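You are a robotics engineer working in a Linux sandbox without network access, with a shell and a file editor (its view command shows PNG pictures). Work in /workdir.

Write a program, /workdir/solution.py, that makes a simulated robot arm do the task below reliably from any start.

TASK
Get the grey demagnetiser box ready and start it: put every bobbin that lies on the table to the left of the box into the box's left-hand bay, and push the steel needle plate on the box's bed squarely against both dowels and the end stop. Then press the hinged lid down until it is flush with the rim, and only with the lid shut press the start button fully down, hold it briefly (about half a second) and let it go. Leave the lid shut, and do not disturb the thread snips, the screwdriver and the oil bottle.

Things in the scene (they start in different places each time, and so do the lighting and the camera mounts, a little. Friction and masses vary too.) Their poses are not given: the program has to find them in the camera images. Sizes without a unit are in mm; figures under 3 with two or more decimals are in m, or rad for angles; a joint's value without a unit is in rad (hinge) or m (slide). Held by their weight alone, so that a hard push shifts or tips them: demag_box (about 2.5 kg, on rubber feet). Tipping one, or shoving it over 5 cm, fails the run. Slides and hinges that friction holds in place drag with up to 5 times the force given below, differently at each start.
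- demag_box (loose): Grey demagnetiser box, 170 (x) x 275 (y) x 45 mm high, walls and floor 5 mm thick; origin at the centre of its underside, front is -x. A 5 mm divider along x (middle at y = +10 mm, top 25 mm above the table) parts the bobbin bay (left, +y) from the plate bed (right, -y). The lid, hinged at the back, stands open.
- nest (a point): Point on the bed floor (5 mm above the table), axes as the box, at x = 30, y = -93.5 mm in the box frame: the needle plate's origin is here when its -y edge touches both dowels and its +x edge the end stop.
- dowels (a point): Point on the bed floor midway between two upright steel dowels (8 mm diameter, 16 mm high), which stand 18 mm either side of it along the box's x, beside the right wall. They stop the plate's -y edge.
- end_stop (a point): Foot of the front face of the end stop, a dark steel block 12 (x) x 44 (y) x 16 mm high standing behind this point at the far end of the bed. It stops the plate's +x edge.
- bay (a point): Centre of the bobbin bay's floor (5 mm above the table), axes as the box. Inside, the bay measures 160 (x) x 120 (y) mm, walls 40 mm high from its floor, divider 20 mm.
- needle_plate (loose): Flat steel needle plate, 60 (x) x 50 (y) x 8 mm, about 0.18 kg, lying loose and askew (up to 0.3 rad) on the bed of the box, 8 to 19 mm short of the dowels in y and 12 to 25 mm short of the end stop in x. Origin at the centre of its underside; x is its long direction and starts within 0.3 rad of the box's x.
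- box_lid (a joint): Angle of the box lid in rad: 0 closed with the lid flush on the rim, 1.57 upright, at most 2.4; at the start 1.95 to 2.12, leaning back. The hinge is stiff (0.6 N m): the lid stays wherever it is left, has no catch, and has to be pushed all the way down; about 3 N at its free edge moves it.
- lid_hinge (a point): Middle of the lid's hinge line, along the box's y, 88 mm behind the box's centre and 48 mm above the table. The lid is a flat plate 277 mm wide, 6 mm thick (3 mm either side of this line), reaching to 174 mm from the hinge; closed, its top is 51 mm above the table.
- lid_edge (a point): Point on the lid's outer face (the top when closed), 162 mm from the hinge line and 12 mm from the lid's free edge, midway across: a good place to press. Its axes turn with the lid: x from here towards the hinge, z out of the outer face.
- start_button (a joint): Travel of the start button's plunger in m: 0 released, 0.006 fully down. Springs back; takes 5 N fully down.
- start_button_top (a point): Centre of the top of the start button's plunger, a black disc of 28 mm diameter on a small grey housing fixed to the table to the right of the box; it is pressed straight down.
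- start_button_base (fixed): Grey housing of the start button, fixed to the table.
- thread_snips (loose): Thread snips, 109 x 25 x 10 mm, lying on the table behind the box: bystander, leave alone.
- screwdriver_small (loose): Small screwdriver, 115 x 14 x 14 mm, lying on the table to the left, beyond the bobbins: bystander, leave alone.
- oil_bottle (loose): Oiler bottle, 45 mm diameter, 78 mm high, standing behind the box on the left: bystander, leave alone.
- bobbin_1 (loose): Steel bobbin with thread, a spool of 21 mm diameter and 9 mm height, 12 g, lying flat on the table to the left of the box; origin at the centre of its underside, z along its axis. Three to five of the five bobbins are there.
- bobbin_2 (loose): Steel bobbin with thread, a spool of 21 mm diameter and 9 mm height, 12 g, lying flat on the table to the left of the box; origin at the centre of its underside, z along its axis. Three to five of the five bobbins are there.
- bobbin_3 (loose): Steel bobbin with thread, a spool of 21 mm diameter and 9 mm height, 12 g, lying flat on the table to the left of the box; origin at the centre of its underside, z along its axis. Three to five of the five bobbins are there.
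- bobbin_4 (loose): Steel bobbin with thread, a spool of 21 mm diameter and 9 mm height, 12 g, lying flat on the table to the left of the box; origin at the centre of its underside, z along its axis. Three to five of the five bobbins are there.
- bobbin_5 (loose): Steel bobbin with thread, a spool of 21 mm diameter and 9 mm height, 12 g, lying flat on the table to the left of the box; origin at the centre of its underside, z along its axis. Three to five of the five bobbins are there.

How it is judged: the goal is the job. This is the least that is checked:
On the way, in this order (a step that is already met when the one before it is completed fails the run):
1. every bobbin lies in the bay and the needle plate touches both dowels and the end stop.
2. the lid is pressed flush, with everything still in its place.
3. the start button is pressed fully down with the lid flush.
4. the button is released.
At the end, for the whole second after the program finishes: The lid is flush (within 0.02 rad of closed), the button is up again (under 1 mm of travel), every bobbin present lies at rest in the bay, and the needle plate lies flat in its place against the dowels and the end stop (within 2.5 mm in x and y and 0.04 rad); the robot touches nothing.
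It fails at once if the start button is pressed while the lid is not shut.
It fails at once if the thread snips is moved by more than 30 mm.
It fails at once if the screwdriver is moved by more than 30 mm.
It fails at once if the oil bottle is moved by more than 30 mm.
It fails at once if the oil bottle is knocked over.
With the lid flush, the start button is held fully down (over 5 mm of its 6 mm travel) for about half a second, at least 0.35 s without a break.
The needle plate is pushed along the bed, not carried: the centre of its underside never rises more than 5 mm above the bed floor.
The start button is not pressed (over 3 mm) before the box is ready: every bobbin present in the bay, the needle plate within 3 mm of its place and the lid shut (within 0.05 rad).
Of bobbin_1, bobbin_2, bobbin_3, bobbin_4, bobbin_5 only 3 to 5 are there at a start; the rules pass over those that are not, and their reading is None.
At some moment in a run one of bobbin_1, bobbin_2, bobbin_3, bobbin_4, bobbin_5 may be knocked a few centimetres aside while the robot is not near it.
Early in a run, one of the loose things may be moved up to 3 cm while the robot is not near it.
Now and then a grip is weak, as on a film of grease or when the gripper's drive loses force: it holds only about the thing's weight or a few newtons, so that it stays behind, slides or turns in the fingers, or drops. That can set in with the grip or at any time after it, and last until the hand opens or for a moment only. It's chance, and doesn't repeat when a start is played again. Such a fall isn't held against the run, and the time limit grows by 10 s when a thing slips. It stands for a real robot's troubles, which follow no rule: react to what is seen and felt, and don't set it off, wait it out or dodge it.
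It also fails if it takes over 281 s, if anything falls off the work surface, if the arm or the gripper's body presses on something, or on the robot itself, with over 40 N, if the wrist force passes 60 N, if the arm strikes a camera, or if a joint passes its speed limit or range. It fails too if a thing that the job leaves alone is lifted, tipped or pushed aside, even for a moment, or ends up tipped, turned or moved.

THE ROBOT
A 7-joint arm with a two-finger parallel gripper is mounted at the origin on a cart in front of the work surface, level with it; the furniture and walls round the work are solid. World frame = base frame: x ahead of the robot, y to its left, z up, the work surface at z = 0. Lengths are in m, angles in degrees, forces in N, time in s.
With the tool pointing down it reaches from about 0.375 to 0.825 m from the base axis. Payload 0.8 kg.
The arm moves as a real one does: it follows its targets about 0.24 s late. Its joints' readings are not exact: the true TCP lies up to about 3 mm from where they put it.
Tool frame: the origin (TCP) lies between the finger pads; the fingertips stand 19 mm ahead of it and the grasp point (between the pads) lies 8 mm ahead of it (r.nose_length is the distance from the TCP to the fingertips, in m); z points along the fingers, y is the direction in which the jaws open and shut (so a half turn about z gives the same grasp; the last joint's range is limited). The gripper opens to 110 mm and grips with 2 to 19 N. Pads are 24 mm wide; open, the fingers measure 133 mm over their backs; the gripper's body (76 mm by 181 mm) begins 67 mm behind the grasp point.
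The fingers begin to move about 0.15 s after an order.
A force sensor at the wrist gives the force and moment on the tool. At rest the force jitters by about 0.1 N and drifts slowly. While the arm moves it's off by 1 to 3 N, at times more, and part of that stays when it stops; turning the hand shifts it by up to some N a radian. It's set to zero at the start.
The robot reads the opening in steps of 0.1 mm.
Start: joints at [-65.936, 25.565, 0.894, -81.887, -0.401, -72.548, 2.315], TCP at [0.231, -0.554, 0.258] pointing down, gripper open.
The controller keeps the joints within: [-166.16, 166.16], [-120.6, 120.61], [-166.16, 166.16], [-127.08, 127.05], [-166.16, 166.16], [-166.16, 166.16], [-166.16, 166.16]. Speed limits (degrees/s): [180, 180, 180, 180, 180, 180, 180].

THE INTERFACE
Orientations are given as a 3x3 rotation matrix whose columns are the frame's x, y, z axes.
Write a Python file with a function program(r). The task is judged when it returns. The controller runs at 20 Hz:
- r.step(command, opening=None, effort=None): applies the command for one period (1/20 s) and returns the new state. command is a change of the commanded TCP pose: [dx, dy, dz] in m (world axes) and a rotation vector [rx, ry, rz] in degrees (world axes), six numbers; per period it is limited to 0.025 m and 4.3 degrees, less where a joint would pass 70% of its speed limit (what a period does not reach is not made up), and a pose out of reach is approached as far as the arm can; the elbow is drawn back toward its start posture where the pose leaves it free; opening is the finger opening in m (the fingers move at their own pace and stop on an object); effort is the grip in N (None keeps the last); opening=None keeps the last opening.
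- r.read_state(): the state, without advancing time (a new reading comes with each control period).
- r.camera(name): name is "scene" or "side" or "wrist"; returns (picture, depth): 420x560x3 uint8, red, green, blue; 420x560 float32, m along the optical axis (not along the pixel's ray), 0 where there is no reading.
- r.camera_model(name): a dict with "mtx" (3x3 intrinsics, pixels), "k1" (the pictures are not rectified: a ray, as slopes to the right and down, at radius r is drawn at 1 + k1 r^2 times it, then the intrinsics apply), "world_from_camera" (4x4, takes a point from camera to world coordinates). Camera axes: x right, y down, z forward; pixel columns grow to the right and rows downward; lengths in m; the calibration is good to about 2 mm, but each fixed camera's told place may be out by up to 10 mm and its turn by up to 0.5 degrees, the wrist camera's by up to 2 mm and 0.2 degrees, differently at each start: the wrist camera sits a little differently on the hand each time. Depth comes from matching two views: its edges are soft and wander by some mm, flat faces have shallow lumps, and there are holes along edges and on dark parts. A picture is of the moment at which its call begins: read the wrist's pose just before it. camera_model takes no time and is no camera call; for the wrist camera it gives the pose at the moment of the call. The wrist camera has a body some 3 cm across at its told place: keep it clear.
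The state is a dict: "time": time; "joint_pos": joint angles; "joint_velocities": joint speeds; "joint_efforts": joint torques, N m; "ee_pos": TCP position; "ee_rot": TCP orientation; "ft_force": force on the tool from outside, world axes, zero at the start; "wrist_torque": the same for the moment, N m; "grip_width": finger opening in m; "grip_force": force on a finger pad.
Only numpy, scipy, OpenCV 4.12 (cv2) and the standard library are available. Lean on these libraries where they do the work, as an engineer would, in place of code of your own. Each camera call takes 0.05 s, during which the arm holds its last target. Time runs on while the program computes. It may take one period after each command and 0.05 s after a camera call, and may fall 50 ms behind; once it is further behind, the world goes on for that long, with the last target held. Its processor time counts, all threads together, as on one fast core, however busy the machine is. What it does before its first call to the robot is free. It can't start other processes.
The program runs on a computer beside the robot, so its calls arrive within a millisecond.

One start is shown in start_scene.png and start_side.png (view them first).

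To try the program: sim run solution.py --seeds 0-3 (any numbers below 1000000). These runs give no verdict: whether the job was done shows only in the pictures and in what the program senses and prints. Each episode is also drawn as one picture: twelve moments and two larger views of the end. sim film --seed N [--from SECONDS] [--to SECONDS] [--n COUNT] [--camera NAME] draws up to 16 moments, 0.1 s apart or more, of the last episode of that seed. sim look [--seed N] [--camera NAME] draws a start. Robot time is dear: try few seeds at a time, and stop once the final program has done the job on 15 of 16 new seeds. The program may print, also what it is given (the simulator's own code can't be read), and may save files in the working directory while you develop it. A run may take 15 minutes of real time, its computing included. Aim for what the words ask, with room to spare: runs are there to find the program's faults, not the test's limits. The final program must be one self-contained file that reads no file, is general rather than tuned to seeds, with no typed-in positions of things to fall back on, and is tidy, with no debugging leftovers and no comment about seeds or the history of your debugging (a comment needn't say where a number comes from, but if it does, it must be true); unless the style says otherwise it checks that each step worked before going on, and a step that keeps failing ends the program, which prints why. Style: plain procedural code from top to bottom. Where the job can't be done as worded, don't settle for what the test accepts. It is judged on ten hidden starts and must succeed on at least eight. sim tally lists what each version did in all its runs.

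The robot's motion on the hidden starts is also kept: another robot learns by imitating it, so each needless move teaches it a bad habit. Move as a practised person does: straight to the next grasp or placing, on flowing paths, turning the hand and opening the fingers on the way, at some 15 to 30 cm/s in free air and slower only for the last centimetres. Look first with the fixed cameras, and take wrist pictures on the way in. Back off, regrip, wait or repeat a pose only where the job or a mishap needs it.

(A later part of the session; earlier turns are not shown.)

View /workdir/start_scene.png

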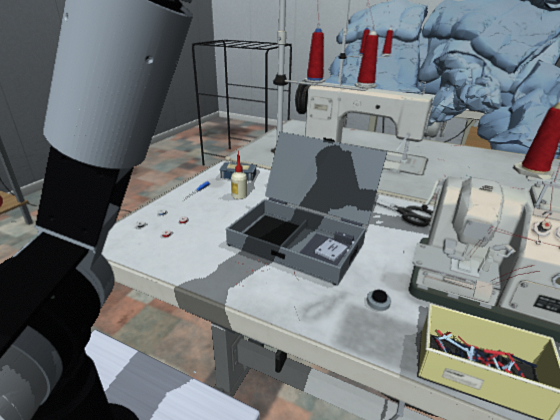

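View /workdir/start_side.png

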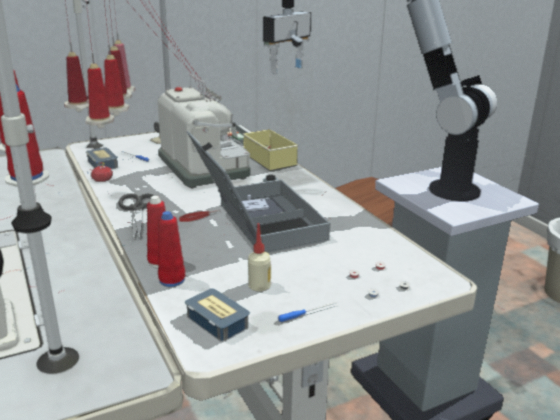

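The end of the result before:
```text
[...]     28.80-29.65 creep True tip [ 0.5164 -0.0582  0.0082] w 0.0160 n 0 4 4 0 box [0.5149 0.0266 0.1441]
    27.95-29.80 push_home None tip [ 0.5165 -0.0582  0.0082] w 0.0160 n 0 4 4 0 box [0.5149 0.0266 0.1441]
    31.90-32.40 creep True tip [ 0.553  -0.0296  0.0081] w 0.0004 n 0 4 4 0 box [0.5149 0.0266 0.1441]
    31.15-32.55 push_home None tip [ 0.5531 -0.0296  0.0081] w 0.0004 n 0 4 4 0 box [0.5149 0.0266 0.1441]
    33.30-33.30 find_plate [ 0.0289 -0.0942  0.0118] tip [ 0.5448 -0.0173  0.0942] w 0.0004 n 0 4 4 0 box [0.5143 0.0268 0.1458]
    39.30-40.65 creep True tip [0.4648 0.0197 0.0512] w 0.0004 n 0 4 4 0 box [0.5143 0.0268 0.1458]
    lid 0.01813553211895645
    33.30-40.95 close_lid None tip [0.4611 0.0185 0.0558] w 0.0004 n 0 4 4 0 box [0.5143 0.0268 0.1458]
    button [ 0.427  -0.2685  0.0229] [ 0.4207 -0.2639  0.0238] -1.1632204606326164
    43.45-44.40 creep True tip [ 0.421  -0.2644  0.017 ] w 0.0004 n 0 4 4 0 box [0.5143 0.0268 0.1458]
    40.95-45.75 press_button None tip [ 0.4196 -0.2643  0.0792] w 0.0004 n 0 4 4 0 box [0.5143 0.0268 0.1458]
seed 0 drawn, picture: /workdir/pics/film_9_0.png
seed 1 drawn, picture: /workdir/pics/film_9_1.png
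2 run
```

```bash
cd /workdir; cat > lg.py <<'E'
import pickle,glob,sys,numpy as np,solution as S
np.set_printoptions(precision=1,suppress=True,linewidth=200)
g=pickle.load(open(sorted(glob.glob('d/r_*'))[int(sys.argv[1])],'rb'));a,b,k=float(sys.argv[2]),float(sys.argv[3]),int(sys.argv[4])
L=[l for l in g['log'] if a<=l['time']<=b]
for l in L[::k]:
    B=l['box'];f=lambda p:np.append(S.to_frame(B,p[:2]),p[2])*1000
    print('%.2f'%l['time'],l['ph'],f(l['cmd']),f(l['tip']),'F',np.append(l['ft_force'][:2]@S.rot(B[2]),l['ft_force'][2]),'w %.1f'%(l['grip_width']*1000))
E
python3 lg.py -1 36.5 60 2; echo; python3 lg.py -2 27 47 3
```

View /workdir/pics/film_9_1.png

```text
36.50 lower [-34.8 -80.4  17.1] [-34.2 -80.   47. ] F [-5.6 -3.   0.2] w 16.0
36.60 lower [-34.8 -80.6   9.3] [-34.3 -80.4  34.1] F [-5.7 -2.4 -0.2] w 16.0
36.70 lower [-34.8 -80.6   7.6] [-34.7 -80.6  22.6] F [-6.1 -3.  -0. ] w 16.0
36.80 lower [-34.8 -80.6   7.6] [-35.  -80.8  14.8] F [-5.9 -2.8 -0.2] w 16.0
36.90 lower [-34.8 -80.6   7.6] [-34.9 -80.9  11.2] F [-5.8 -2.9  0. ] w 16.0
37.00 lower [-34.8 -80.6   7.6] [-34.6 -80.9   9.8] F [-5.7 -2.8  0.3] w 16.0
37.10 push_home [-32.8 -80.6   7.6] [-34.5 -80.9   9.2] F [-5.6 -3.1  0.2] w 16.0
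37.20 push_home [-28.8 -80.6   7.6] [-34.6 -80.7   8.6] F [-5.8 -3.3  0.2] w 16.0
37.30 push_home [-24.8 -80.6   7.5] [-35.3 -80.5   7.2] F [-6.2 -3.  -0.1] w 16.0
37.40 push_home [-20.8 -80.6   7.5] [-32.9 -80.6   6.7] F [-5.9 -2.9  0.1] w 16.0
37.50 push_home [-16.8 -80.6   7.5] [-27.6 -80.7   7.3] F [-5.7 -3.4 -0. ] w 16.0
37.60 push_home [-14.  -80.6   7.5] [-23.  -80.7   7.6] F [-6.5 -2.8 -0.7] w 16.0
37.70 push_home [-14.  -80.6   7.5] [-18.9 -80.8   7.8] F [-6.1 -3.  -0.2] w 16.0
37.80 push_home [-14.  -80.6   7.5] [-16.1 -80.8   8. ] F [-6.3 -2.7 -0.3] w 16.0
37.90 creep [-13.2 -80.6   7.5] [-15.  -80.9   8.1] F [-6.5 -2.9  0.1] w 16.0
38.00 creep [-12.4 -80.6   7.5] [-14.3 -80.9   8.1] F [-6.2 -2.7 -0.2] w 16.0
38.10 creep [-11.6 -80.6   7.5] [-13.4 -81.    8.2] F [-6.2 -2.9  0.2] w 16.0
38.20 creep [-10.8 -80.6   7.5] [-12.6 -80.9   8.2] F [-6.2 -3.   0.1] w 16.0
38.30 creep [-10.  -80.6   7.5] [-11.8 -80.9   8.2] F [-6.1 -2.7 -0.4] w 16.0
38.40 creep [ -9.2 -80.6   7.5] [-10.9 -81.    8.2] F [-6.3 -3.  -0. ] w 16.0
38.50 creep [ -8.4 -80.6   7.5] [-10.1 -81.    8.2] F [-6.2 -2.9 -0.1] w 16.0
38.60 creep [ -7.6 -80.6   7.5] [ -9.5 -80.8   8.2] F [-6.9 -2.4  0.2] w 16.0
38.70 creep [ -6.8 -80.6   7.5] [ -9.3 -80.8   8.2] F [-8.5 -2.2  2.2] w 16.0
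38.80 creep [ -6.  -80.6   7.5] [ -9.2 -80.8   8.1] F [-10.5  -1.8   4.5] w 16.0
38.90 push_home [-11.8 -80.6   7.5] [ -9.1 -80.9   8.1] F [-12.1  -1.6   6.6] w 16.0
39.00  [-13.9 -80.6  10.7] [ -9.1 -80.9   8.1] F [-12.5  -1.6   6.6] w 16.0
39.10  [-13.4 -80.6  21.7] [ -9.2 -80.9   8.3] F [-9.6 -1.8 -0.2] w 16.0
39.20  [ -7.7 -74.6  25.8] [ -9.3 -81.   12.1] F [-7.2 -2.7 -1.3] w 7.2
39.30  [  1.  -65.   26.1] [-10.3 -80.5  18.3] F [-6.  -3.2  0.3] w 0.9
39.40  [  9.8 -55.4  26.4] [ -8.4 -76.5  22. ] F [-6.4 -3.6 -0. ] w 0.4
39.50  [ 18.5 -45.7  26.7] [ -0.3 -68.8  26.6] F [-6.6 -3.1  0.2] w 0.4
39.60  [ 25.3 -38.3  26.9] [  8.7 -59.1  28.6] F [-6.  -2.6  0.3] w 0.4
39.70 lower [ 26.8 -36.7  22. ] [ 16.6 -49.6  28.4] F [-5.2 -2.7  0.2] w 0.4
39.80 lower [ 27.3 -36.1  16. ] [ 22.4 -42.7  26.7] F [-6.3 -2.9 -0.2] w 0.4
39.90 lower [ 27.8 -35.6  10.1] [ 24.7 -39.1  22.8] F [-5.5 -2.7  0.3] w 0.4
40.00 lower [ 28.  -35.3   7.5] [ 26.1 -37.6  17.7] F [-5.9 -2.5  0. ] w 0.4
40.10 lower [ 28.  -35.3   7.5] [ 26.8 -36.7  12.9] F [-6.3 -3.  -0. ] w 0.4
40.20 lower [ 28.  -35.3   7.5] [ 27.2 -36.2  10.1] F [-5.8 -2.7  0.2] w 0.4
40.30 lower [ 28.  -35.3   7.5] [ 27.7 -35.9   9.1] F [-6.1 -2.7  0.1] w 0.4
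40.40 push_home [ 28.3 -39.3   7.5] [ 28.  -35.6   8.7] F [-5.9 -2.9  0.2] w 0.4
40.50 push_home [ 28.6 -43.3   7.5] [ 28.2 -35.4   8.5] F [-5.9 -2.7  0.2] w 0.4
40.60 push_home [ 28.9 -47.3   7.5] [ 28.5 -37.4   8.4] F [-6.  -2.4  0. ] w 0.4
40.70 push_home [ 29.2 -51.3   7.5] [ 28.8 -41.4   8.3] F [-5.8 -3.3  0.2] w 0.4
40.80 push_home [ 29.5 -55.3   7.5] [ 29.2 -45.8   8.3] F [-6.  -3.   0.1] w 0.4
40.90 push_home [ 29.8 -59.3   7.5] [ 29.5 -50.2   8.3] F [-5.8 -2.9  0.2] w 0.4
41.00 push_home [ 29.9 -60.5   7.5] [ 29.8 -54.1   8.3] F [-6.1 -2.4  0.1] w 0.4
41.10 push_home [ 29.9 -60.5   7.5] [ 29.8 -57.5   8.3] F [-6.4 -2.4  0.9] w 0.4
41.20 creep [ 29.9 -60.9   7.5] [ 29.8 -59.4   8.2] F [-6.4 -2.1  0.7] w 0.4
41.30 creep [ 29.9 -61.7   7.5] [ 29.8 -60.2   8.2] F [-6.2 -2.   0.4] w 0.4
41.40 creep [ 30.  -62.5   7.5] [ 29.9 -60.7   8.2] F [-6.5 -1.5  1.1] w 0.4
41.50 creep [ 30.1 -63.3   7.5] [ 29.9 -60.7   8.2] F [-7.2 -0.4  1.8] w 0.4
41.60 creep [ 30.1 -64.1   7.5] [ 29.9 -60.8   8.2] F [-7.6  1.1  2.8] w 0.4
41.70 push_home [ 29.9 -61.7   7.5] [ 29.9 -60.8   8.1] F [-8.3  2.6  4. ] w 0.4
41.80 push_home [ 29.6 -56.9   7.5] [ 29.9 -60.8   8.1] F [-8.2  2.   3.7] w 0.4
41.90  [ 29.4 -54.9  17.2] [ 29.9 -60.8   8.1] F [-7.8 -0.2  2. ] w 0.4
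42.00  [ 29.5 -55.2  38.1] [ 29.3 -60.1   8.7] F [-5.8 -2.9 -0.8] w 0.4
42.10  [ 29.5 -56.   56.2] [ 28.  -57.9  17.2] F [-6.4 -2.9 -0.6] w 0.4
42.20  [ 29.6 -56.6  68.3] [ 29.4 -56.5  33.7] F [-5.5 -2.   0.1] w 0.4
42.30  [ 25.4 -51.7  85.9] [ 30.3 -56.5  50. ] F [-5.1 -3.3  0.2] w 0.4
42.40  [ 17.3 -41.6 109.5] [ 28.9 -55.6  65.2] F [-5.9 -3.2 -0.3] w 0.4
42.50  [ 10.3 -32.8 130. ] [ 24.9 -51.1  83.3] F [-6.2 -3.9 -0.3] w 0.4
42.65 close_lid [  7.3 -24.4 146.5] [ 16.2 -38.2 113.3] F [-5.5 -3.5  0.7] w 0.4
42.75 close_lid [ 17.8 -18.6 163.6] [ 11.7 -32.  129. ] F [-6.5 -2.7 -0.3] w 0.4
42.85 close_lid [ 38.4 -14.  180.1] [ 11.9 -27.3 143.8] F [-6.4 -2.4 -0.3] w 0.4
42.95 close_lid [ 59.3  -9.4 196.5] [ 20.5 -24.4 160.1] F [-6.6 -2.4 -0.6] w 0.4
43.05 close_lid [ 77.   -5.5 210.4] [ 36.3 -19.9 178.7] F [-5.7 -2.2  0.2] w 0.4
43.15 close_lid [ 93.9  -2.9 219.9] [ 54.2 -14.4 194.9] F [-5.6 -2.4 -0.1] w 0.4
43.25 close_lid [119.8  -2.  223. ] [ 71.5  -9.1 208.5] F [-6.3 -3.   0.3] w 0.4
43.35 close_lid [146.6  -1.4 225.3] [ 91.2  -5.6 218.6] F [-6.5 -2.3  0.7] w 0.4
43.45 close_lid [169.9  -0.8 227.3] [114.4  -3.6 224.8] F [-6.  -2.6 -0.1] w 0.4
43.55 close_lid [187.2  -0.4 228.8] [138.8  -2.2 228.6] F [-5.9 -2.6 -0.4] w 0.4
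43.65 close_lid [198.6  -0.1 229.8] [160.9  -1.4 231.1] F [-5.4 -2.9 -0. ] w 0.4
43.75 close_lid [202.8  -0.  222.7] [178.7  -0.8 232.6] F [-6.  -3.   0.4] w 0.4
43.85 close_lid [201.9  -0.  209.7] [191.2  -0.6 231.7] F [-5.7 -2.9  0.5] w 0.4
43.95 close_lid [201.   -0.  196.8] [197.1  -0.4 225.4] F [-6.  -2.9  0.7] w 0.4
44.05 close_lid [200.4  -0.  187.4] [201.5  -0.1 216.5] F [-5.7 -3.5  0.6] w 0.4
44.15 close_lid [195.2  -0.  185.7] [202.4  -0.2 205.5] F [-5.6 -2.6  0.3] w 0.4
44.25 close_lid [189.2  -0.  184.9] [199.9  -0.3 195.5] F [-5.4 -2.9  0.3] w 0.4
44.35 close_lid [180.4   0.  186.3] [195.7  -0.1 187.1] F [-6.4 -3.1 -0.8] w 0.4
44.45 close_lid [172.6   0.  190.2] [189.9   0.7 184.2] F [-6.2 -2.  -0.6] w 0.4
44.55 close_lid [164.6   0.  193.6] [183.2  -0.2 186.4] F [-0.8 -2.1 -4.4] w 0.4
44.65 close_lid [156.4   0.  196.6] [176.4  -0.1 189.8] F [-0.2 -2.4 -3.4] w 0.4
44.75 close_lid [148.1  -0.  199.2] [168.6   0.  193.2] F [-0.7 -1.8 -3.9] w 0.4
44.85 close_lid [139.7   0.  201.3] [160.6   0.2 196.3] F [-0.6 -1.2 -3.2] w 0.4
44.95 close_lid [131.2   0.  202.6] [152.4   0.2 199. ] F [-0.1 -1.4 -3.6] w 0.4
45.05 close_lid [122.6  -0.  203.5] [144.2   0.4 201.2] F [-0.1 -2.1 -2.4] w 0.4
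45.15 close_lid [113.9   0.  204. ] [135.9   0.5 203.1] F [-0.6 -1.8 -2.3] w 0.4
45.25 close_lid [105.2   0.  204. ] [127.6   0.6 204.5] F [-0.1 -1.1 -1.7] w 0.4
45.35 close_lid [ 97.2   0.  203.6] [119.2   0.7 205.5] F [ 0.2 -1.5 -1. ] w 0.4
45.45 close_lid [ 89.5   0.  202.9] [111.    0.8 206.1] F [-0.1 -1.5 -0.8] w 0.4
45.55 close_lid [ 81.8  -0.  201.7] [103.1   0.9 206.3] F [-0.2 -1.5  0.2] w 0.4
45.65 close_lid [ 74.2  -0.  200.2] [ 95.7   1.  206.2] F [ 0.3 -0.6  0.8] w 0.4
45.75 close_lid [ 66.8  -0.  198.3] [ 88.2   1.1 205.6] F [-0.  -0.5  2.2] w 0.4
45.85 close_lid [ 59.4   0.  196. ] [ 80.9   1.2 204.8] F [ 0.4 -1.   3.7] w 0.4
45.95 close_lid [ 52.2  -0.  193.4] [ 73.6   1.2 203.6] F [-0.5 -0.9  5. ] w 0.4
46.05 close_lid [ 45.2  -0.  190.4] [ 66.5   1.3 202.1] F [-0.9 -0.9  6.7] w 0.4
46.15 close_lid [ 38.3  -0.  187.1] [ 59.4   1.3 200. ] F [-1.8 -0.3  8. ] w 0.4
46.25 close_lid [ 31.7   0.  183.4] [ 52.3   1.2 197.3] F [-1.9 -0.7  8.3] w 0.4
46.35 close_lid [ 25.2  -0.  179.4] [ 45.2   1.  194. ] F [-2.8 -1.1  7.8] w 0.4
46.45 close_lid [ 19.    0.  175.2] [ 38.3   0.8 190.4] F [-2.8 -0.3  8.2] w 0.4
46.55 close_lid [ 13.   -0.  170.6] [ 31.7   0.6 186.4] F [-3.3 -0.7  8.9] w 0.4
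46.65 close_lid [  7.2   0.  165.9] [ 25.2   0.5 182. ] F [-4.1 -0.9  9.4] w 0.4
46.75 close_lid [  1.4   0.  161.1] [ 18.9   0.3 177.4] F [-4.7 -1.   9.1] w 0.4
46.85 close_lid [ -4.1   0.  156. ] [ 12.7   0.3 172.6] F [-4.8 -0.9  8.9] w 0.4
46.95 close_lid [ -9.4  -0.  150.7] [  6.6   0.2 167.5] F [-5.4 -0.8  8.4] w 0.4
47.05 close_lid [-14.4  -0.  145.1] [  0.8   0.2 162.3] F [-6.  -1.5  8.9] w 0.4
47.15 close_lid [-19.1  -0.  139.2] [ -4.8   0.2 156.8] F [-6.4 -1.3  9.1] w 0.4
47.25 close_lid [-23.5   0.  133.2] [-10.2   0.2 151. ] F [-6.4 -0.8  8.6] w 0.4
47.35 close_lid [-27.6   0.  126.9] [-15.3   0.3 145. ] F [-7.  -1.   8.7] w 0.4
47.45 close_lid [-31.4  -0.  120.4] [-20.2   0.3 138.7] F [-7.5 -1.   8.8] w 0.4
47.55 close_lid [-34.9   0.  113.8] [-24.5   0.3 132.8] F [-7.5 -0.8  7.9] w 0.4
47.65 close_lid [-38.    0.  106.9] [-28.2   0.4 127.3] F [-7.6 -1.1  7.5] w 0.4
47.75 close_lid [-40.7   0.  100. ] [-31.6   0.4 121.7] F [-7.8 -0.4  7.5] w 0.4
47.85 close_lid [-43.2  -0.   92.9] [-35.3   0.5 114.8] F [-8.  -0.8  7.8] w 0.4
47.95 close_lid [-45.2   0.   85.7] [-38.6   0.5 107.6] F [-8.6 -0.4  7.8] w 0.4
48.05 close_lid [-46.9   0.   78.4] [-41.6   0.5 100.2] F [-9.3 -0.3  7.5] w 0.4
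48.15 close_lid [-48.2  -0.   71.2] [-44.2   0.6  92.8] F [-9.8 -0.8  7.2] w 0.4
48.25 close_lid [-49.   -0.   65.3] [-46.4   0.6  85.3] F [-10.2  -0.8   6.8] w 0.4
48.35 close_lid [-49.5   0.   60.4] [-48.    0.7  78.3] F [-10.1  -0.3   6.8] w 0.4
48.45 close_lid [-49.8   0.   56.5] [-49.3   0.7  72. ] F [-10.1  -0.1   6.2] w 0.4
48.55 close_lid [-49.9  -0.   54. ] [-50.1   0.7  66.8] F [-10.8  -0.4   6.5] w 0.4
48.65 creep [-49.9  -0.   53.2] [-50.6   0.7  62.6] F [-10.1  -0.8   6.2] w 0.4
48.75 creep [-49.9  -0.   52.4] [-50.9   0.7  59.8] F [-10.1  -0.3   6. ] w 0.4
48.85 creep [-49.9  -0.   51.6] [-51.1   0.7  58.1] F [-10.4  -0.4   5.9] w 0.4
48.95 creep [-49.9  -0.   50.8] [-51.2   0.8  56.9] F [-10.1  -0.3   5.9] w 0.4
49.05 creep [-49.9  -0.   50. ] [-51.2   0.7  55.9] F [-10.4  -0.4   5.9] w 0.4
49.15 creep [-49.9  -0.   49.2] [-51.3   0.8  55. ] F [-10.6  -0.4   6.2] w 0.4
49.25 creep [-49.9  -0.   48.4] [-51.3   0.8  54.1] F [-10.8  -0.4   5.9] w 0.4
49.35 creep [-49.9  -0.   47.6] [-51.4   0.8  53.3] F [-10.8  -0.    5.9] w 0.4
49.45 creep [-49.9  -0.   46.8] [-51.4   0.8  52.5] F [-10.7  -0.3   6.1] w 0.4
49.55 creep [-49.9  -0.   46. ] [-51.5   0.8  51.6] F [-10.7  -0.3   5.7] w 0.4
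49.65 creep [-49.9  -0.   45.2] [-51.5   0.8  50.8] F [-10.9  -0.    5.8] w 0.4
49.75 creep [-49.9  -0.   44.4] [-51.5   0.8  50. ] F [-10.7  -0.6   6.1] w 0.4
49.85 creep [-49.9  -0.   43.6] [-51.5   0.8  49.2] F [-10.7  -0.3   5.8] w 0.4
49.95 creep [-49.9  -0.   42.8] [-51.6   0.8  48.7] F [-12.1   0.3  12. ] w 0.4
50.05 creep [-49.9  -0.   42. ] [-51.6   0.8  48.6] F [-13.7   0.5  15.9] w 0.4
50.15 close_lid [-49.9  -0.   50.9] [-51.6   0.8  48.5] F [-14.9   0.4  18.8] w 0.4
50.25 close_lid [-49.9  -0.   71.8] [-51.6   0.8  48.7] F [-8.7 -0.2  7.6] w 0.4
50.35 close_lid [-49.9  -0.   90.3] [-54.8  -0.5  53.1] F [-6.5 -2.8 -0.5] w 0.4
50.50 press_button [-49.8  -8.5 103.3] [-53.8  -1.2  74.7] F [-6.  -3.   0.3] w 0.4
50.60 press_button [-49.6 -28.  108.6] [-53.   -2.9  87.2] F [-6.1 -2.1  0.7] w 0.4
50.70 press_button [-49.3 -55.  108.8] [-51.1 -10.4  97.9] F [-5.8 -1.5  0.8] w 0.4
50.80 press_button [-49. -82. 109.] [-49.7 -27.2 104.2] F [-6.  -1.5  0.9] w 0.4
50.90 press_button [ -48.7 -109.   109.2] [-48.9 -50.1 108.4] F [-6.5 -1.6  0.1] w 0.4
51.00 press_button [ -48.4 -136.   109.4] [-48.3 -75.3 111. ] F [-4.  -0.7 -0.2] w 0.4
51.10 press_button [ -48.1 -163.   109.5] [ -48.  -101.4  111.7] F [-4.3 -0.8 -0.6] w 0.4
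51.20 press_button [ -47.9 -188.7  109.7] [ -47.8 -128.   112.1] F [-2.1 -0.6  0.3] w 0.4
51.30 press_button [ -47.6 -208.4  109.8] [ -47.5 -154.5  112.4] F [-1.7 -0.5  1.8] w 0.4
51.40 press_button [ -47.5 -222.1  109.9] [ -47.4 -179.   112.6] F [-1.8 -0.6  0.3] w 0.4
51.55 lower [ -47.3 -229.5  107.2] [ -47.6 -207.6  112.7] F [-0.9 -0.  -0.3] w 0.4
51.65 lower [ -46.6 -230.2   95.5] [ -47.4 -219.   111.9] F [-0.5 -0.2  0.2] w 0.4
51.75 lower [ -45.9 -229.8   82.5] [ -47.7 -226.5  107.2] F [-0.6 -0.   0.5] w 0.4
51.85 lower [ -45.1 -229.5   69.5] [ -45.8 -231.3   99.2] F [-0.8 -0.7  0.3] w 0.4
51.95 lower [ -44.4 -229.1   56.5] [ -42.9 -231.8   88.4] F [-0.4 -0.1 -0.1] w 0.4
52.05 lower [ -43.7 -228.8   43.6] [ -43.  -230.8   74.9] F [-0.6  0.1 -0. ] w 0.4
52.15 lower [ -43.  -228.5   31.9] [ -43.3 -230.    61.3] F [-0.2  0.2  0.3] w 0.4
52.25 lower [ -42.7 -228.3   26.1] [ -43.2 -229.5   48.4] F [-0.3  0.2  0. ] w 0.4
52.35 lower [ -42.7 -228.3   25.6] [ -43.1 -229.    37.8] F [-0.5  0.  -0.5] w 0.4
52.45 lower [ -42.7 -228.3   25.6] [ -42.9 -228.4   31.4] F [-0.2 -0.1  0.6] w 0.4
52.55 lower [ -42.7 -228.3   25.6] [ -42.6 -228.4   28.6] F [-0.1  0.   0.1] w 0.4
52.65 lower [ -42.7 -228.3   25.6] [ -42.4 -228.6   27.5] F [-0.   0.4  0.3] w 0.4
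52.75 creep [ -42.7 -228.3   24.1] [ -42.4 -228.6   26.8] F [-0.2  0.2 -0.1] w 0.4
52.85 creep [ -42.7 -228.3   22.6] [ -42.4 -228.6   26.1] F [0.1 0.2 0.2] w 0.4
52.95 creep [ -42.7 -228.3   21.1] [ -42.4 -228.6   25.3] F [-0.1 -0.   0.2] w 0.4
53.05 creep [ -42.7 -228.3   19.6] [ -42.4 -228.6   23.8] F [-0.2 -0.   0.4] w 0.4
53.15 creep [ -42.7 -228.3   18.1] [ -42.5 -228.6   22.3] F [-0.5  0.3  0.3] w 0.4
53.25 creep [ -42.7 -228.3   16.6] [ -42.6 -228.6   20.7] F [-0.1 -0.1  0.3] w 0.4
53.35 creep [ -42.7 -228.3   15.1] [ -42.5 -228.6   19.4] F [-0.7  0.9  2. ] w 0.4
53.45 creep [ -42.7 -228.3   13.6] [ -42.6 -228.6   18. ] F [-1.1  0.6  3.3] w 0.4
53.55 creep [ -42.7 -228.3   12.1] [ -42.6 -228.6   16.6] F [-1.1  0.6  3.4] w 0.4
53.65 creep [ -42.7 -228.3   10.6] [ -42.6 -228.6   15.1] F [-1.3  1.1  4.6] w 0.4
53.75 creep [ -42.7 -228.3    9.1] [ -42.5 -228.7   14.1] F [-3.6  2.6 14.6] w 0.4
53.85 press_button [ -42.7 -228.3    9.1] [ -42.5 -228.7   14. ] F [-6.4  4.9 23.1] w 0.4
53.95 press_button [ -42.7 -228.3    9.1] [ -42.5 -228.7   13.8] F [-8.5  6.7 31.4] w 0.4
54.05 press_button [ -42.7 -228.3    9.1] [ -42.5 -228.7   13.7] F [-10.6   7.9  37.9] w 0.4
54.15 press_button [ -42.7 -228.3    9.1] [ -42.4 -228.7   13.6] F [-11.2   8.5  40.1] w 0.4
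54.25 press_button [ -42.7 -228.3   18.8] [ -42.4 -228.7   13.7] F [-11.    8.1  38.3] w 0.4
54.35 press_button [ -42.7 -228.3   40.3] [ -42.5 -228.7   14.2] F [-4.6  3.1 11.4] w 0.4
54.45 press_button [ -42.7 -228.3   59.2] [ -43.8 -228.1   19.2] F [ 1.7 -0.4  0.7] w 0.4
54.55 press_button [ -42.7 -228.3   72. ] [ -47.7 -226.5   31.8] F [-0.5 -0.3 -0.6] w 0.4
54.65 press_button [ -42.7 -228.3   78.9] [ -47.3 -226.6   47.3] F [-0.7 -0.3  0. ] w 0.4
54.75 press_button [ -42.7 -228.3   80. ] [ -46.2 -227.1   60.9] F [-0.9  0.2  0.4] w 0.4
54.85 press_button [ -42.7 -228.3   80. ] [ -44.5 -228.    70.8] F [-0.3 -0.5  0.3] w 0.4
54.95 press_button [ -42.7 -228.3   80. ] [ -43.9 -228.5   76. ] F [-0.4  0.   0.1] w 0.4
55.05 press_button [ -42.7 -228.3   80. ] [ -43.6 -228.7   78.3] F [-0.8 -0.  -0.2] w 0.4

27.00  [-40.1 -80.8  64.9] [-42.5 -61.8  84.2] F [2.2 4.7 0.7] w 16.0
27.15 lower [-40.1 -82.6  44.1] [-40.3 -74.5  73.2] F [2.  4.5 0.4] w 16.0
27.30 lower [-40.1 -83.2  24.6] [-36.7 -81.3  56.4] F [2.6 4.9 0.6] w 16.0
27.45 lower [-40.2 -83.6   9.7] [-37.8 -84.   36.6] F [ 2.4  5.3 -0.6] w 16.0
27.60 lower [-40.2 -83.7   7.5] [-40.1 -85.2  19.5] F [ 2.6  5.1 -0.3] w 16.0
27.75 lower [-40.2 -83.7   7.5] [-40.5 -85.3  11.7] F [2.1 5.2 0. ] w 16.0
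27.90 lower [-40.2 -83.7   7.5] [-40.  -84.6   9.5] F [ 2.3  5.  -0.1] w 16.0
28.05 push_home [-36.2 -83.7   7.5] [-40.  -84.5   8.9] F [2.6 5.1 0.2] w 16.0
28.20 push_home [-30.2 -83.7   7.5] [-41.  -84.2   7.1] F [ 1.8  5.4 -0.1] w 16.0
28.35 push_home [-24.2 -83.7   7.5] [-36.  -84.7   7. ] F [ 2.5  4.9 -0. ] w 16.0
28.50 push_home [-18.2 -83.7   7.5] [-28.9 -84.9   7.6] F [ 2.2  4.8 -0. ] w 16.0
28.65 push_home [-14.  -83.7   7.5] [-22.1 -84.4   7.8] F [ 1.4  4.7 -0.1] w 16.0
28.80 push_home [-14.  -83.7   7.5] [-16.6 -84.1   8.1] F [ 1.9  5.2 -0.1] w 16.0
28.95 creep [-12.8 -83.7   7.5] [-14.8 -83.9   8.1] F [ 1.8  5.2 -0.4] w 16.0
29.10 creep [-11.6 -83.7   7.5] [-13.5 -84.    8.2] F [ 1.8  5.2 -0.6] w 16.0
29.25 creep [-10.4 -83.7   7.5] [-12.3 -84.1   8.3] F [ 1.7  5.2 -0.4] w 16.0
29.40 creep [ -9.2 -83.7   7.5] [-11.1 -84.1   8.3] F [ 1.6  5.1 -0.3] w 16.0
29.55 creep [ -8.  -83.7   7.5] [-10.7 -84.1   8.2] F [-0.9  5.4  2.9] w 16.0
29.70 push_home [-10.1 -83.7   7.5] [-10.6 -84.1   8.2] F [-4.1  5.8  6.1] w 16.0
29.85  [-15.5 -83.7  10.7] [-10.6 -84.1   8.2] F [-4.4  5.6  6.9] w 16.0
30.00  [-12.8 -81.7  24.7] [-10.7 -83.8   9.3] F [ 0.1  6.1 -1.9] w 12.9
30.15  [  0.  -68.4  26. ] [-11.  -81.2  18.1] F [1.9 4.8 0.6] w 0.9
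30.30  [ 13.5 -54.4  26.5] [ -5.6 -72.9  23.8] F [2.3 5.1 0.3] w 0.4
30.45  [ 25.1 -42.4  26.9] [  7.7 -62.5  28.8] F [2.5 4.7 0.2] w 0.4
30.60 lower [ 26.9 -40.5  19. ] [ 19.3 -50.2  28.2] F [2.9 5.2 0.4] w 0.4
30.75 lower [ 27.8 -39.7  10.1] [ 24.4 -43.4  23. ] F [1.8 5.2 0.1] w 0.4
30.90 lower [ 28.  -39.4   7.5] [ 26.3 -41.2  15.1] F [2.2 4.9 0.2] w 0.4
31.05 lower [ 28.  -39.4   7.5] [ 27.1 -40.4  10.2] F [ 2.1  5.2 -0.2] w 0.4
31.20 push_home [ 28.2 -41.4   7.5] [ 27.7 -40.1   8.9] F [2.4 5.3 0.3] w 0.4
31.35 push_home [ 28.7 -47.4   7.5] [ 28.3 -40.    8.6] F [2.2 5.1 0.4] w 0.4
31.50 push_home [ 29.2 -53.4   7.5] [ 29.2 -43.2   8.4] F [1.9 5.3 0.5] w 0.4
31.65 push_home [ 29.7 -59.4   7.5] [ 29.4 -49.7   8.3] F [2.1 5.2 0.1] w 0.4
31.80 push_home [ 29.8 -60.5   7.5] [ 29.5 -55.6   8.2] F [1.6 5.8 0.6] w 0.4
31.95 creep [ 29.9 -60.9   7.5] [ 29.6 -59.4   8.2] F [1.5 6.  0.6] w 0.4
32.10 creep [ 30.  -62.1   7.5] [ 29.6 -60.8   8.2] F [1.3 5.9 0.2] w 0.4
32.25 creep [ 30.1 -63.3   7.5] [ 29.6 -61.    8.1] F [0.4 7.4 1.7] w 0.4
32.40 creep [ 30.2 -64.5   7.5] [ 29.7 -61.1   8.1] F [-0.5  9.5  3.3] w 0.4
32.55 push_home [ 29.5 -57.1   7.5] [ 29.7 -61.1   8.1] F [-0.8  9.9  3.4] w 0.4
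32.70  [ 29.4 -55.1  26.8] [ 30.1 -60.9   8.2] F [2.5 4.8 0.6] w 0.4
32.85  [ 29.5 -56.3  56.2] [ 28.4 -57.4  17.5] F [ 2.1  5.  -0.2] w 0.4
33.00  [ 28.2 -55.3  75.9] [ 29.9 -56.7  42.4] F [1.6 5.6 1. ] w 0.4
33.15  [ 17.3 -41.7 109.5] [ 28.8 -55.8  65.5] F [2.  5.3 0.1] w 0.4
33.30  [  7.5 -29.4 138.2] [ 23.2 -47.8  94.4] F [2.9 4.7 0.5] w 0.4
33.50 close_lid [ 18.9 -20.2 163.8] [ 15.3 -34.2 131.1] F [2.2 5.  0.8] w 0.4
33.65 close_lid [ 49.6 -12.6 189. ] [ 15.1 -27.1 151.3] F [1.8 5.8 0.2] w 0.4
33.80 close_lid [ 77.   -5.9 211.3] [ 35.8 -21.2 178.5] F [ 2.2  5.  -0. ] w 0.4
33.95 close_lid [105.7  -2.4 222.9] [ 62.  -13.9 202.4] F [ 2.1  4.5 -0.1] w 0.4
34.10 close_lid [146.   -1.4 226.3] [ 89.9  -8.6 219.1] F [ 1.3  5.1 -0.1] w 0.4
34.25 close_lid [178.5  -0.6 228.9] [125.4  -3.6 227.5] F [1.7 4.9 0.8] w 0.4
34.40 close_lid [197.6  -0.1 230.5] [159.5  -1.5 231.5] F [ 2.4  4.8 -0.7] w 0.4
34.55 close_lid [201.2  -0.  216.9] [184.2  -0.6 233. ] F [2.9 5.2 0.6] w 0.4
34.70 close_lid [199.9  -0.  197.4] [195.5  -0.2 225.6] F [2.3 4.8 0.7] w 0.4
34.85 close_lid [196.9  -0.  186.7] [201.1  -0.3 211.8] F [2.1 4.7 0.3] w 0.4
35.00 close_lid [188.   -0.  185.6] [198.6  -0.3 196.1] F [2.1 4.3 0.6] w 0.4
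35.15 close_lid [175.3   0.  188.9] [191.9   1.  185.5] F [ 2.7  4.5 -0.4] w 0.4
35.30 close_lid [163.3  -0.  194.1] [182.4   1.  186.9] F [ 8.1  5.8 -4.8] w 0.4
35.45 close_lid [151.   -0.  198.4] [171.4   1.  192.1] F [ 7.8  7.6 -2.5] w 0.4
35.60 close_lid [138.4   0.  201.5] [159.6   1.2 196.7] F [ 7.9  7.2 -2.3] w 0.4
35.75 close_lid [125.5   0.  203.3] [147.3   1.3 200.6] F [ 8.3  7.3 -2.1] w 0.4
35.90 close_lid [112.6   0.  204. ] [135.    1.4 203.5] F [ 8.1  8.  -1. ] w 0.4
36.05 close_lid [ 99.9   0.  203.8] [122.5   1.6 205.4] F [ 8.3  7.9 -0.4] w 0.4
36.20 close_lid [ 88.3   0.  202.7] [110.2   1.8 206.5] F [7.8 8.2 0.9] w 0.4
36.35 close_lid [ 76.8   0.  200.7] [ 98.8   1.9 206.7] F [8.7 7.9 2.4] w 0.4
36.50 close_lid [ 65.6  -0.  197.9] [ 87.7   1.9 206. ] F [8.5 8.6 4.4] w 0.4
36.65 close_lid [ 54.7   0.  194.3] [ 76.7   2.  204.6] F [7.5 9.  6.9] w 0.4
36.80 close_lid [ 44.1   0.  189.9] [ 65.7   1.8 201.9] F [6.5 8.6 7.2] w 0.4
36.95 close_lid [ 33.9  -0.  184.7] [ 54.8   1.2 197.9] F [6.1 8.  8.2] w 0.4
37.10 close_lid [ 24.2   0.  178.8] [ 44.2   0.7 193.1] F [5.8 8.  8.5] w 0.4
37.25 close_lid [ 15.   -0.  172.2] [ 33.9   0.3 187.4] F [4.9 7.9 9. ] w 0.4
37.40 close_lid [  6.3   0.  165.1] [ 24.1  -0.  181. ] F [4.7 8.1 9.3] w 0.4
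37.55 close_lid [ -2.3   0.  157.8] [ 14.7  -0.3 174. ] F [3.6 7.6 9. ] w 0.4
37.70 close_lid [-10.2  -0.  149.8] [  5.6  -0.4 166.5] F [2.7 7.6 9.4] w 0.4
37.85 close_lid [-17.5  -0.  141.3] [ -3.1  -0.4 158.4] F [1.9 7.3 9.3] w 0.4
38.00 close_lid [-24.2  -0.  132.2] [-11.2  -0.4 149.8] F [1.5 7.7 8.8] w 0.4
38.15 close_lid [-30.1   0.  122.7] [-18.7  -0.3 140.6] F [1.1 8.1 8.6] w 0.4
38.30 close_lid [-35.4   0.  112.7] [-25.   -0.3 131.9] F [1.2 7.5 7.8] w 0.4
38.45 close_lid [-39.8   0.  102.4] [-30.1  -0.2 123.8] F [1.5 8.4 7.7] w 0.4
38.60 close_lid [-43.5  -0.   91.7] [-35.4  -0.2 113.6] F [0.9 7.9 7.1] w 0.4
38.75 close_lid [-46.4   0.   80.9] [-40.   -0.1 102.7] F [0.5 7.8 7.4] w 0.4
38.90 close_lid [-48.4  -0.   70.2] [-43.8  -0.1  91.7] F [-0.5  8.   6.3] w 0.4
39.05 close_lid [-49.4  -0.   62. ] [-46.6  -0.   80.7] F [-0.5  8.4  5.9] w 0.4
39.20 close_lid [-49.8   0.   56. ] [-48.3  -0.   71.4] F [-0.7  8.2  6.3] w 0.4
39.35 creep [-49.9   0.   53.6] [-49.3   0.   64.2] F [-0.4  8.3  5.9] w 0.4
39.50 creep [-49.9   0.   52.4] [-49.6   0.   59.9] F [-0.4  8.   5.9] w 0.4
39.65 creep [-49.9   0.   51.2] [-49.8   0.   57.7] F [0.  8.  5.9] w 0.4
39.80 creep [-49.9   0.   50. ] [-49.9   0.1  56.2] F [-0.3  8.4  6.1] w 0.4
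39.95 creep [-49.9   0.   48.8] [-49.9   0.1  55. ] F [-0.5  7.8  5.7] w 0.4
40.10 creep [-49.9   0.   47.6] [-50.    0.1  53.7] F [-0.7  7.9  6. ] w 0.4
40.25 creep [-49.9   0.   46.4] [-50.    0.1  52.5] F [-0.3  8.3  6.1] w 0.4
40.40 creep [-49.9   0.   45.2] [-50.    0.1  51.4] F [-1.5  8.4 11.6] w 0.4
40.55 creep [-49.9   0.   44. ] [-50.    0.1  51.3] F [-3.9  9.4 18. ] w 0.4
40.70 close_lid [-49.9   0.   46. ] [-50.    0.1  51.2] F [-6.6 10.2 25.5] w 0.4
40.85 close_lid [-49.9   0.   72.8] [-50.1   0.1  51.3] F [-1.   8.7 13.8] w 0.4
41.05 press_button [-50.7  -2.7  98.6] [-55.2  -1.1  68.5] F [2.4 5.7 0.4] w 0.4
41.20 press_button [-57.6 -27.  108.7] [-54.   -3.   87.8] F [2.5 5.1 0.2] w 0.4
41.35 press_button [-68.6 -65.9 108.9] [-55.6 -17.3 102. ] F [3.  5.9 1.7] w 0.4
41.50 press_button [ -79.7 -104.9  109.1] [-63.7 -48.6 107.2] F [3.  3.5 0.1] w 0.4
41.65 press_button [ -90.8 -143.9  109.3] [-73.5 -85.3 110.9] F [ 2.   3.9 -0.9] w 0.4
41.80 press_button [-101.9 -182.8  109.5] [ -84.3 -123.5  111.9] F [1.8 2.7 0.4] w 0.4
41.95 press_button [-112.9 -221.8  109.7] [ -95.3 -162.1  112.2] F [1.3 1.3 0.9] w 0.4
42.10 press_button [-122.1 -254.1  109.9] [-106.3 -200.7  112.5] F [0.4 0.6 0.7] w 0.4
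42.25 press_button [-127.6 -273.4  110. ] [-116.5 -235.5  112.7] F [1.2 0.2 0.7] w 0.4
42.45 lower [-129.9 -277.1   96. ] [-125.2 -265.3  112.1] F [ 0.8 -0.1  0.6] w 0.4
42.60 lower [-131.3 -276.3   76.6] [-129.1 -276.7  104.4] F [-0.3 -0.   0.5] w 0.4
42.75 lower [-132.7 -275.4   57.2] [-128.1 -278.9   88.6] F [0.5 0.2 0.8] w 0.4
42.90 lower [-134.1 -274.6   37.7] [-130.8 -276.9   68.4] F [0.4 0.4 0. ] w 0.4
43.05 lower [-134.9 -274.1   26.4] [-132.8 -275.7   48.9] F [ 0.2 -0.5  0.1] w 0.4
43.20 lower [-134.9 -274.1   25.8] [-134.4 -274.6   34.4] F [ 0.2  0.3 -0.2] w 0.4
43.35 lower [-134.9 -274.1   25.8] [-134.6 -274.3   28.8] F [ 0.1 -0.   0.2] w 0.4
43.50 creep [-134.9 -274.1   25. ] [-134.7 -274.4   27.2] F [ 0.3 -0.   0.4] w 0.4
43.65 creep [-134.9 -274.1   22.8] [-134.9 -274.4   25.9] F [ 0.4 -0.   0.3] w 0.4
43.80 creep [-134.9 -274.1   20.5] [-134.8 -274.4   24.5] F [ 0.1 -0.1  0.2] w 0.4
43.95 creep [-134.9 -274.1   18.3] [-134.7 -274.5   22.9] F [0.3 0.1 1.9] w 0.4
44.10 creep [-134.9 -274.1   16. ] [-134.7 -274.5   20.8] F [-0.3  0.5  3.1] w 0.4
44.25 creep [-134.9 -274.1   13.8] [-134.7 -274.5   18.4] F [-0.3  1.1  4.2] w 0.4
44.40 creep [-134.9 -274.1   11.5] [-134.6 -274.6   17. ] F [-2.4  4.6 18.6] w 0.4
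44.55 press_button [-134.9 -274.1   11.5] [-134.6 -274.6   16.7] F [-5.7  9.5 35.5] w 0.4
44.70 press_button [-134.9 -274.1   11.5] [-134.6 -274.7   16.5] F [-7.4 11.8 43.5] w 0.4
44.85 press_button [-134.9 -274.1   14.8] [-134.6 -274.7   16.5] F [-7.8 11.9 44.5] w 0.4
45.00 press_button [-134.9 -274.1   42.4] [-134.6 -274.6   17.1] F [-2.8  4.4 13.2] w 0.4
45.15 press_button [-134.9 -274.1   67.6] [-138.1 -271.7   27.3] F [-0.1  0.7 -0.1] w 0.4
45.30 press_button [-134.9 -274.1   79.3] [-139.1 -271.    48.9] F [ 0.6  0.4 -0.1] w 0.4
45.45 press_button [-134.9 -274.1   80. ] [-137.3 -272.6   67.3] F [-0.1 -0.1  0.7] w 0.4
45.60 press_button [-134.9 -274.1   80. ] [-136.3 -274.1   76.3] F [ 0.3 -0.3  0.2] w 0.4
45.75 press_button [-134.9 -274.1   80. ] [-136.  -274.3   79.2] F [ 0.2 -0.2  0.2] w 0.4
```

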